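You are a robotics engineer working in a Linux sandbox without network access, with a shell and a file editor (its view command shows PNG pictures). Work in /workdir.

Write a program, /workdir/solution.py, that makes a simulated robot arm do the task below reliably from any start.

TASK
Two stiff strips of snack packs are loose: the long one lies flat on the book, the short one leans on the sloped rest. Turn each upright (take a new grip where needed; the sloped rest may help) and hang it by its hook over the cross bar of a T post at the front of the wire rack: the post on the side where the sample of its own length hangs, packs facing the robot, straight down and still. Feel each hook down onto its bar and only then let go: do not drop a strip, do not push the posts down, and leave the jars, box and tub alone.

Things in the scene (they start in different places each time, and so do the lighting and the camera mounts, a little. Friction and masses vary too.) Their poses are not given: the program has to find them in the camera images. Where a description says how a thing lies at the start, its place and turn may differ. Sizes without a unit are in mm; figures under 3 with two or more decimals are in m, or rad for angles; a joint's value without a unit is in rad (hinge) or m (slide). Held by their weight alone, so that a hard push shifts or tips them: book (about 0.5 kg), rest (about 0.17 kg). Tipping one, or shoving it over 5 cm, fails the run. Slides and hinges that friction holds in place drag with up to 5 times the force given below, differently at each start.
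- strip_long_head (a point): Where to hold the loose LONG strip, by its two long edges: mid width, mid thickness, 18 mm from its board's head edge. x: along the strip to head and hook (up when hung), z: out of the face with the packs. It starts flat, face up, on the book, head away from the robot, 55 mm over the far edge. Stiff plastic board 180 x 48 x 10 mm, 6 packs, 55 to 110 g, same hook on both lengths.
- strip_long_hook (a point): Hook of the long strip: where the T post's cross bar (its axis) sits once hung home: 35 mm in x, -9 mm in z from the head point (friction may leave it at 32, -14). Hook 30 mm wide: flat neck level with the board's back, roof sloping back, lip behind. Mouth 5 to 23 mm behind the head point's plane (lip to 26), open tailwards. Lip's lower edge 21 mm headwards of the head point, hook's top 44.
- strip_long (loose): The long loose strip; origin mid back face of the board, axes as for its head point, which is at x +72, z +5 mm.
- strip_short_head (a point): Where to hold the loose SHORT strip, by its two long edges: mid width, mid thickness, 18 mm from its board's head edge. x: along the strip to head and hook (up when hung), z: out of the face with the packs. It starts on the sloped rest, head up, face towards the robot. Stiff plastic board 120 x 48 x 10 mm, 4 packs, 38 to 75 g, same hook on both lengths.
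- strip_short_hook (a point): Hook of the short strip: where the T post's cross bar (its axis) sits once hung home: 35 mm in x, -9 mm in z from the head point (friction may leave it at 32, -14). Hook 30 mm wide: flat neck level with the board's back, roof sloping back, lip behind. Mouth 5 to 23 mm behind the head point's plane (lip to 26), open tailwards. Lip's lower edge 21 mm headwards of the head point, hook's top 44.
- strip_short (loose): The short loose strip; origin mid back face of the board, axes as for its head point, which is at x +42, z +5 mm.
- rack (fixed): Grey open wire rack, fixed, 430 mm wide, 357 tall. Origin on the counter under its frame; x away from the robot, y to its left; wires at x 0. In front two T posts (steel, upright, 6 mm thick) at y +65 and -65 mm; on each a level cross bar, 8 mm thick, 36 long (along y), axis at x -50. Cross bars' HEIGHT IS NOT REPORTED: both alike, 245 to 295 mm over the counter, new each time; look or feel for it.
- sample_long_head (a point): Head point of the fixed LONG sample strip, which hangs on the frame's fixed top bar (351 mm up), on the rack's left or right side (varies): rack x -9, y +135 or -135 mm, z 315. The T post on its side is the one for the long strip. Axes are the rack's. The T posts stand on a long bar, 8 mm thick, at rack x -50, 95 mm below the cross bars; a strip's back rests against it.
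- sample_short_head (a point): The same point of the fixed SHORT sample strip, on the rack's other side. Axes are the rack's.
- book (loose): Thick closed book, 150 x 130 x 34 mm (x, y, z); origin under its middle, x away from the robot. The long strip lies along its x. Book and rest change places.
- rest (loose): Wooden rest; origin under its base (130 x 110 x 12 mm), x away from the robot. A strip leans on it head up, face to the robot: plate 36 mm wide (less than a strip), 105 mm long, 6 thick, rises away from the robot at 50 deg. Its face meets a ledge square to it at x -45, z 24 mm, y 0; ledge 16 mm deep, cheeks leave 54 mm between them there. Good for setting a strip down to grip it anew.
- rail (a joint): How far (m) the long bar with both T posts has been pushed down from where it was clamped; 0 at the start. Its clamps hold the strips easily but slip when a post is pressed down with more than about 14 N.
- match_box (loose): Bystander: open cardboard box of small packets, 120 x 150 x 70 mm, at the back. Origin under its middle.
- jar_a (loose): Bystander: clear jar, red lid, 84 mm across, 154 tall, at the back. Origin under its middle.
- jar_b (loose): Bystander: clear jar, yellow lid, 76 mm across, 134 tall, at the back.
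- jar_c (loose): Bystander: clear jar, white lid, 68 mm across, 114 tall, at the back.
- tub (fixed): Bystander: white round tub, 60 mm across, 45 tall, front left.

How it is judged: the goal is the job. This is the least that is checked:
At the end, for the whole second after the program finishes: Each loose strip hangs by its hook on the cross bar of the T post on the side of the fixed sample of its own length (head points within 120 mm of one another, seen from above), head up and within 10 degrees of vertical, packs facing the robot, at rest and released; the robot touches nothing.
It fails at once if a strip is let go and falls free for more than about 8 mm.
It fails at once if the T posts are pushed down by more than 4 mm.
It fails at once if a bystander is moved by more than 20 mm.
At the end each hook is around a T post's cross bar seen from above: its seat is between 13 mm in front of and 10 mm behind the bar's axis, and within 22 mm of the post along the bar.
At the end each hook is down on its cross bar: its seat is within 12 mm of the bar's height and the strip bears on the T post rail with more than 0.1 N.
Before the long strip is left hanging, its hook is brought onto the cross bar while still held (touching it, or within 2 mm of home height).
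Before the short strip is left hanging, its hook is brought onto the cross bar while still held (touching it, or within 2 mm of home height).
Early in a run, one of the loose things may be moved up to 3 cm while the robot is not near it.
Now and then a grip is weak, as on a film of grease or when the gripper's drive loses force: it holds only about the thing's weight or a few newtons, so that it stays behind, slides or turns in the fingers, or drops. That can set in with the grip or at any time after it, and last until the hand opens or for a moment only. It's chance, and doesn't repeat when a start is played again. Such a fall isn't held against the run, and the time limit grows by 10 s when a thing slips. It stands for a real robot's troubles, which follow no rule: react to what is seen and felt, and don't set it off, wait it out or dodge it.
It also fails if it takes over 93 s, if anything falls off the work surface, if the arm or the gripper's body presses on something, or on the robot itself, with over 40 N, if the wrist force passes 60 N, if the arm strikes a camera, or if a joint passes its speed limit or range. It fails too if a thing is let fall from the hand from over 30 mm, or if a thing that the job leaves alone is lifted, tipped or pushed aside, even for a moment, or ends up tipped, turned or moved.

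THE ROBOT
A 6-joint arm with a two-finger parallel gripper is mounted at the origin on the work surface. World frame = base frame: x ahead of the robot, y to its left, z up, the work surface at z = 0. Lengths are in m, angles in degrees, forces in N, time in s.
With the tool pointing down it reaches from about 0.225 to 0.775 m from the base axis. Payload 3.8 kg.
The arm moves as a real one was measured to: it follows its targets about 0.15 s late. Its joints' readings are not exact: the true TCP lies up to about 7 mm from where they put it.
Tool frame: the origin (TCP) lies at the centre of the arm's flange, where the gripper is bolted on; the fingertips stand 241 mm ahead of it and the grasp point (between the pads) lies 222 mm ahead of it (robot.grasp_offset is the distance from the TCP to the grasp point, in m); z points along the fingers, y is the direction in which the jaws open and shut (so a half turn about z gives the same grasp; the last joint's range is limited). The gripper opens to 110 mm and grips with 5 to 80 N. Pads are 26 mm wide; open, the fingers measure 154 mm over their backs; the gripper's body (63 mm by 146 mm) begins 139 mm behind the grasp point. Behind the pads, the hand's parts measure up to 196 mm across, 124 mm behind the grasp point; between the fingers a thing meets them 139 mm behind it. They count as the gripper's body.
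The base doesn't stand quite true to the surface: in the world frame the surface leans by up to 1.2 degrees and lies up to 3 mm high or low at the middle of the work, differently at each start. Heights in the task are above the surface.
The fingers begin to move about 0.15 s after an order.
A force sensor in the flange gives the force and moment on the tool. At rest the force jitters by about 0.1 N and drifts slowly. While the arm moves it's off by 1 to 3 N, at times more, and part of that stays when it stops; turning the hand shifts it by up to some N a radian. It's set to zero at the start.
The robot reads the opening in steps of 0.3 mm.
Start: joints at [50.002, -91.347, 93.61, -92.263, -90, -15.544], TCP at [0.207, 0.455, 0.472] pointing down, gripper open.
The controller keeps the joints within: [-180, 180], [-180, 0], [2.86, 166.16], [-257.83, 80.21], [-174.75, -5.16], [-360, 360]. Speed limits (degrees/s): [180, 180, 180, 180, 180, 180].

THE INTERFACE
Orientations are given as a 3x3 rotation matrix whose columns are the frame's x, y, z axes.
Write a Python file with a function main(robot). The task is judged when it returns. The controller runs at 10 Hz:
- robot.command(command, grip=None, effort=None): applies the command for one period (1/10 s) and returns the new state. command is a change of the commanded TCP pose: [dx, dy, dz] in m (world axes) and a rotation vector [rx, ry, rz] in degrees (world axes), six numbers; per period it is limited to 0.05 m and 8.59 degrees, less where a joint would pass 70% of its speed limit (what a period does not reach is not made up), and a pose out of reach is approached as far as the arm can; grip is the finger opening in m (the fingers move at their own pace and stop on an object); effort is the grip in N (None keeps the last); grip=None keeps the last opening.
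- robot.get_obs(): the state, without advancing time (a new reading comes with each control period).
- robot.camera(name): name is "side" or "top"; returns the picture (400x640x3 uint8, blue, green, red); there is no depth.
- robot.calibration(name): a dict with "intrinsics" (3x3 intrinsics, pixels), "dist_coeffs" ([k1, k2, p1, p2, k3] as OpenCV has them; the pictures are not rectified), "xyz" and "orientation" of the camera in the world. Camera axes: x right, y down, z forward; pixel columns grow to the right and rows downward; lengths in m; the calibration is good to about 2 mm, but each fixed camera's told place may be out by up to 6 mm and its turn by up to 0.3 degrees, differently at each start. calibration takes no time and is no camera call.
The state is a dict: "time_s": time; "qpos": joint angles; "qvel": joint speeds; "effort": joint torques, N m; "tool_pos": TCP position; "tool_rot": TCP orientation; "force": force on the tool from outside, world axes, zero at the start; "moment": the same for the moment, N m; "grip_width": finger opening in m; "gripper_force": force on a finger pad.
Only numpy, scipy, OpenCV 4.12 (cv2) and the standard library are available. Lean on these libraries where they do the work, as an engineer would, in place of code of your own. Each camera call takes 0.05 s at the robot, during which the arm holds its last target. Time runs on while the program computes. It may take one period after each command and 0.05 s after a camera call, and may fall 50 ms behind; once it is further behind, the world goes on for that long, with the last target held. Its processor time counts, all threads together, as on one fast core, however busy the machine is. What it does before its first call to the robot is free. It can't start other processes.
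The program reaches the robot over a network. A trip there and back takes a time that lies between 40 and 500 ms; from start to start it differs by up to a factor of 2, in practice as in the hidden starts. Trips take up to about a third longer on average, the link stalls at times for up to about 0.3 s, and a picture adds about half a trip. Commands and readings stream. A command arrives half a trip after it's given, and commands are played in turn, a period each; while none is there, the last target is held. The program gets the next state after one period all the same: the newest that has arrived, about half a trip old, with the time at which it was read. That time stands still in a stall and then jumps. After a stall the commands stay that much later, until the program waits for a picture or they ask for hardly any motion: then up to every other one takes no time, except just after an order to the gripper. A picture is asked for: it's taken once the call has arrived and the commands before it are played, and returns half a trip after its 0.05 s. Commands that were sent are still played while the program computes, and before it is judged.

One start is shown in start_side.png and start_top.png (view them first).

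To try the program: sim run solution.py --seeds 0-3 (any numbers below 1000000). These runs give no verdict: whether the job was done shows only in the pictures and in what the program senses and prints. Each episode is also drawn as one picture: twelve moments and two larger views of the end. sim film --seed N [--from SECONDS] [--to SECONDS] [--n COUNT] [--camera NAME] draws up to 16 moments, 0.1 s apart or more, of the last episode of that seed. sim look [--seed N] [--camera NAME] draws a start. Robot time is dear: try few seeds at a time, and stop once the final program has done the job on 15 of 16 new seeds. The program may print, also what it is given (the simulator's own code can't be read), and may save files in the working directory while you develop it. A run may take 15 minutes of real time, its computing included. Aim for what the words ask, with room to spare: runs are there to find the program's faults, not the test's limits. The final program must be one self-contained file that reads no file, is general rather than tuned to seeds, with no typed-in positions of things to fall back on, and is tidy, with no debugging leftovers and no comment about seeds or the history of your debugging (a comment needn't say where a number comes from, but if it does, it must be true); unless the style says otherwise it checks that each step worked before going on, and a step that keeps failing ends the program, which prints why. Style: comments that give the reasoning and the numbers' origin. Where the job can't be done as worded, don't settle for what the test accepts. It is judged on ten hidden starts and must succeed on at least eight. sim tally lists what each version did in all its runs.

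View /workdir/start_side.png

View /workdir/start_top.png

```bash
cd /workdir; ls -la; sim --help; sim run --help; sim look --help; sim film --help; nproc; python3 -V
```

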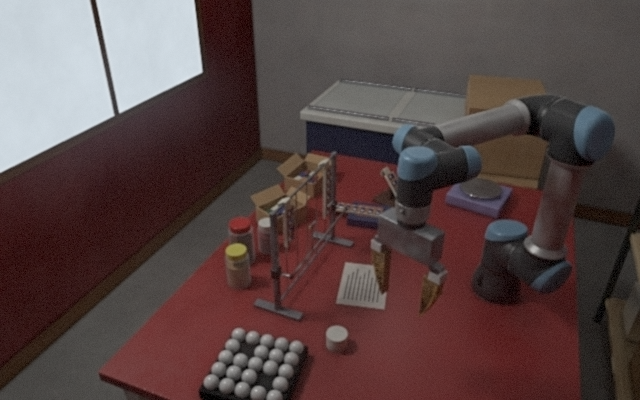

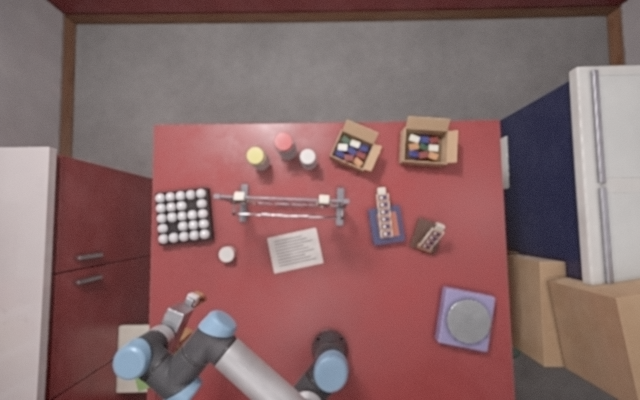

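```text
total 692
drwxr-xr-x  3 agent agent   4096 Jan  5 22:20 .
drwxr-xr-x 23 root  root    4096 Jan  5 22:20 ..
drwxr-xr-x  2 agent agent   4096 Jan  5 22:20 pics
-rw-r--r--  1 agent agent 377028 Jan  1  1970 start_side.png
-rw-r--r--  1 agent agent 313318 Jan  1  1970 start_top.png
usage: sim [-h] {run,look,film,tally} ...

positional arguments:
  {run,look,film,tally}

options:
  -h, --help            show this help message and exit
usage: sim run [-h] [--seeds SEEDS] [--film] program

positional arguments:
  program

options:
  -h, --help     show this help message and exit
  --seeds SEEDS
  --film
usage: sim look [-h] [--seed SEED] [--camera CAMERA]

options:
  -h, --help       show this help message and exit
  --seed SEED
  --camera CAMERA
usage: sim film [-h] [--seed SEED] [--from START] [--to STOP] [--n N]
                [--camera CAMERA]

options:
  -h, --help       show this help message and exit
  --seed SEED
  --from START
  --to STOP
  --n N
  --camera CAMERA
4
Python 3.13.15
```

```bash
cd /workdir; cat > probe.py <<'E'
import numpy as np, cv2, pickle, time, os
def main(robot):
    d={}
    for n in ('side','top'):
        d[n+'_cal']=robot.calibration(n)
        d[n]=[robot.camera(n) for _ in range(4)]
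    d['obs']=robot.get_obs()
    print(d['side_cal'],d['top_cal'],d['obs'],robot.grasp_offset, [a for a in dir(robot) if not a.startswith('_')])
    pickle.dump(d,open('probe_%d.pkl'%int(time.time()*1000),'wb'))
E
time sim run probe.py --seeds 0-1; sim look --seed 2; ls . pics
```

```text
seed 0: ran (2.24 s)
  peaks (forces smoothed over 0.04 s; joint_speed as a share of its limit): {'wrist_N': 0.03, 'joint_speed': 0.0}
  printed:
    {'intrinsics': array([[511.67524566,   0.        , 320.84930009],
           [  0.        , 511.67524566, 204.28436821],
           [  0.        ,   0.        ,   1.        ]]), 'dist_coeffs': array([-0.02295158,  0.        ,  0.        ,  0.        ,  0.        ]), 'xyz': array([0.07177628, 1.35645049, 1.07243839]), 'orientation': array([[-0.92762366, -0.20411656,  0.31281109],
           [-0.37329164,  0.47758148, -0.79534224],
           [ 0.01294974, -0.85454804, -0.51921089]])} {'intrinsics': array([[320.14178006,   0.        , 321.03041658],
           [  0.        , 320.14178006, 199.95048413],
           [  0.        ,   0.        ,   1.        ]]), 'dist_coeffs': array([0.01397566, 0.        , 0.        , 0.        , 0.        ]), 'xyz': array([ 0.49724559, -0.00769916,  1.35286545]), 'orientation': array([[-0.00734933, -0.9957572 ,  0.09172565],
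           [-0.99993166,  0.00815209,  0.00838013],
           [-0.00909233, -0.09165779, -0.99574905]])} {'time_s': 0.925, 'qpos': array([ 49.99927658, -91.34986984,  93.60984457, -92.26499803,
           -90.00021046, -15.5454909 ]), 'qvel': array([-0.02690653, -0.00852372,  0.00916167,  0.01866948, -0.01348655,
            0.01076401]), 'effort': array([-2.58254353e-02, -2.37630362e+01, -2.45023069e+01, -2.82761328e+00,
            1.77612056e-02,  9.81731496e-03]), 'tool_pos': array([0.20698168, 0.45512812, 0.47243278]), 'tool_rot': array([[-4.13982125e-01, -9.10285009e-01,  5.91699064e-05],
           [-9.10285007e-01,  4.13982128e-01,  6.47997337e-05],
           [-8.34815099e-05, -2.70355472e-05, -9.99999996e-01]]), 'force': array([ 0.00920261,  0.0326879 , -0.13474022]), 'moment': array([-0.00401736, -0.00909842, -0.00460985]), 'gripper_force': 0.0, 'grip_width': 0.110536} 0.2224 ['Unreachable', 'calibration', 'camera', 'command', 'get_obs', 'grasp_offset']
seed 1: ran (2.23 s)
  peaks (forces smoothed over 0.04 s; joint_speed as a share of its limit): {'wrist_N': 0.02, 'joint_speed': 0.0}
  printed:
    {'intrinsics': array([[511.67524566,   0.        , 320.84930009],
           [  0.        , 511.67524566, 204.28436821],
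           [  0.        ,   0.        ,   1.        ]]), 'dist_coeffs': array([-0.02295158,  0.        ,  0.        ,  0.        ,  0.        ]), 'xyz': array([0.08873885, 1.38380814, 1.07592253]), 'orientation': array([[-0.93653332, -0.17946074,  0.30116305],
           [-0.35056768,  0.48616884, -0.80046371],
           [-0.00276428, -0.85523897, -0.51822646]])} {'intrinsics': array([[320.14178006,   0.        , 321.03041658],
           [  0.        , 320.14178006, 199.95048413],
           [  0.        ,   0.        ,   1.        ]]), 'dist_coeffs': array([0.01397566, 0.        , 0.        , 0.        , 0.        ]), 'xyz': array([0.50200585, 0.01943884, 1.37300447]), 'orientation': array([[-2.01349441e-02, -9.96181849e-01,  8.49488559e-02],
           [-9.99796327e-01,  2.01789013e-02, -3.41239562e-04],
           [-1.37423793e-03, -8.49384250e-02, -9.96385255e-01]])} {'time_s': 0.9167, 'qpos': array([ 50.00271433, -91.34780719,  93.60778192, -92.26499803,
           -90.00021046, -15.546866  ]), 'qvel': array([-0.00187525,  0.01018903,  0.03875385, -0.01693914,  0.04061887,
           -0.0380639 ]), 'effort': array([ -0.48089602, -22.84126519, -24.64242301,  -2.89524775,
            -0.02907881,   0.02541893]), 'tool_pos': array([0.2069642 , 0.45515225, 0.47243314]), 'tool_rot': array([[-4.13905659e-01, -9.10319780e-01,  5.91660183e-05],
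           [-9.10319778e-01,  4.13905663e-01,  6.48032838e-05],
           [-8.34808610e-05, -2.70375508e-05, -9.99999996e-01]]), 'force': array([ 0.03006656, -0.15574523,  0.07382595]), 'moment': array([ 0.00880258,  0.01295961, -0.00279593]), 'gripper_force': 0.0, 'grip_width': 0.110536} 0.2224 ['Unreachable', 'calibration', 'camera', 'command', 'get_obs', 'grasp_offset']
2 run
picture: /workdir/pics/look_1.png
.:
pics
probe.py
probe_1799187650489.pkl
probe_1799187650795.pkl
start_side.png
start_top.png

pics:
look_1.png

real	0m4.318s
user	0m0.032s
sys	0m0.007s
```

```bash
cd /workdir; mkdir -p d; mv probe_1799187650489.pkl d/s0.pkl; mv probe_1799187650795.pkl d/s1.pkl; cat > zoom.py <<'E'
import pickle,cv2,numpy as np,sys
d=pickle.load(open('d/s0.pkl','rb'))
t=np.mean(d['top'],0); s=np.mean(d['side'],0)
print(np.std(np.array(d['top'],float),0).mean(),np.std(np.array(d['side'],float),0).mean())
cv2.imwrite('a.png',cv2.resize(t[160:280,200:470],None,fx=6,fy=6,interpolation=cv2.INTER_CUBIC))
cv2.imwrite('b.png',1.5*cv2.resize(s[140:330,220:430],None,fx=6,fy=6,interpolation=cv2.INTER_CUBIC))
E
python3 zoom.py
```

View /workdir/pics/look_1.png

View /workdir/a.png

View /workdir/b.png

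```text
1.179993299469302 2.0622494938999005
[ WARN:0@0.128] global loadsave.cpp:1063 imwrite_ Unsupported depth image for selected encoder is fallbacked to CV_8U.
```

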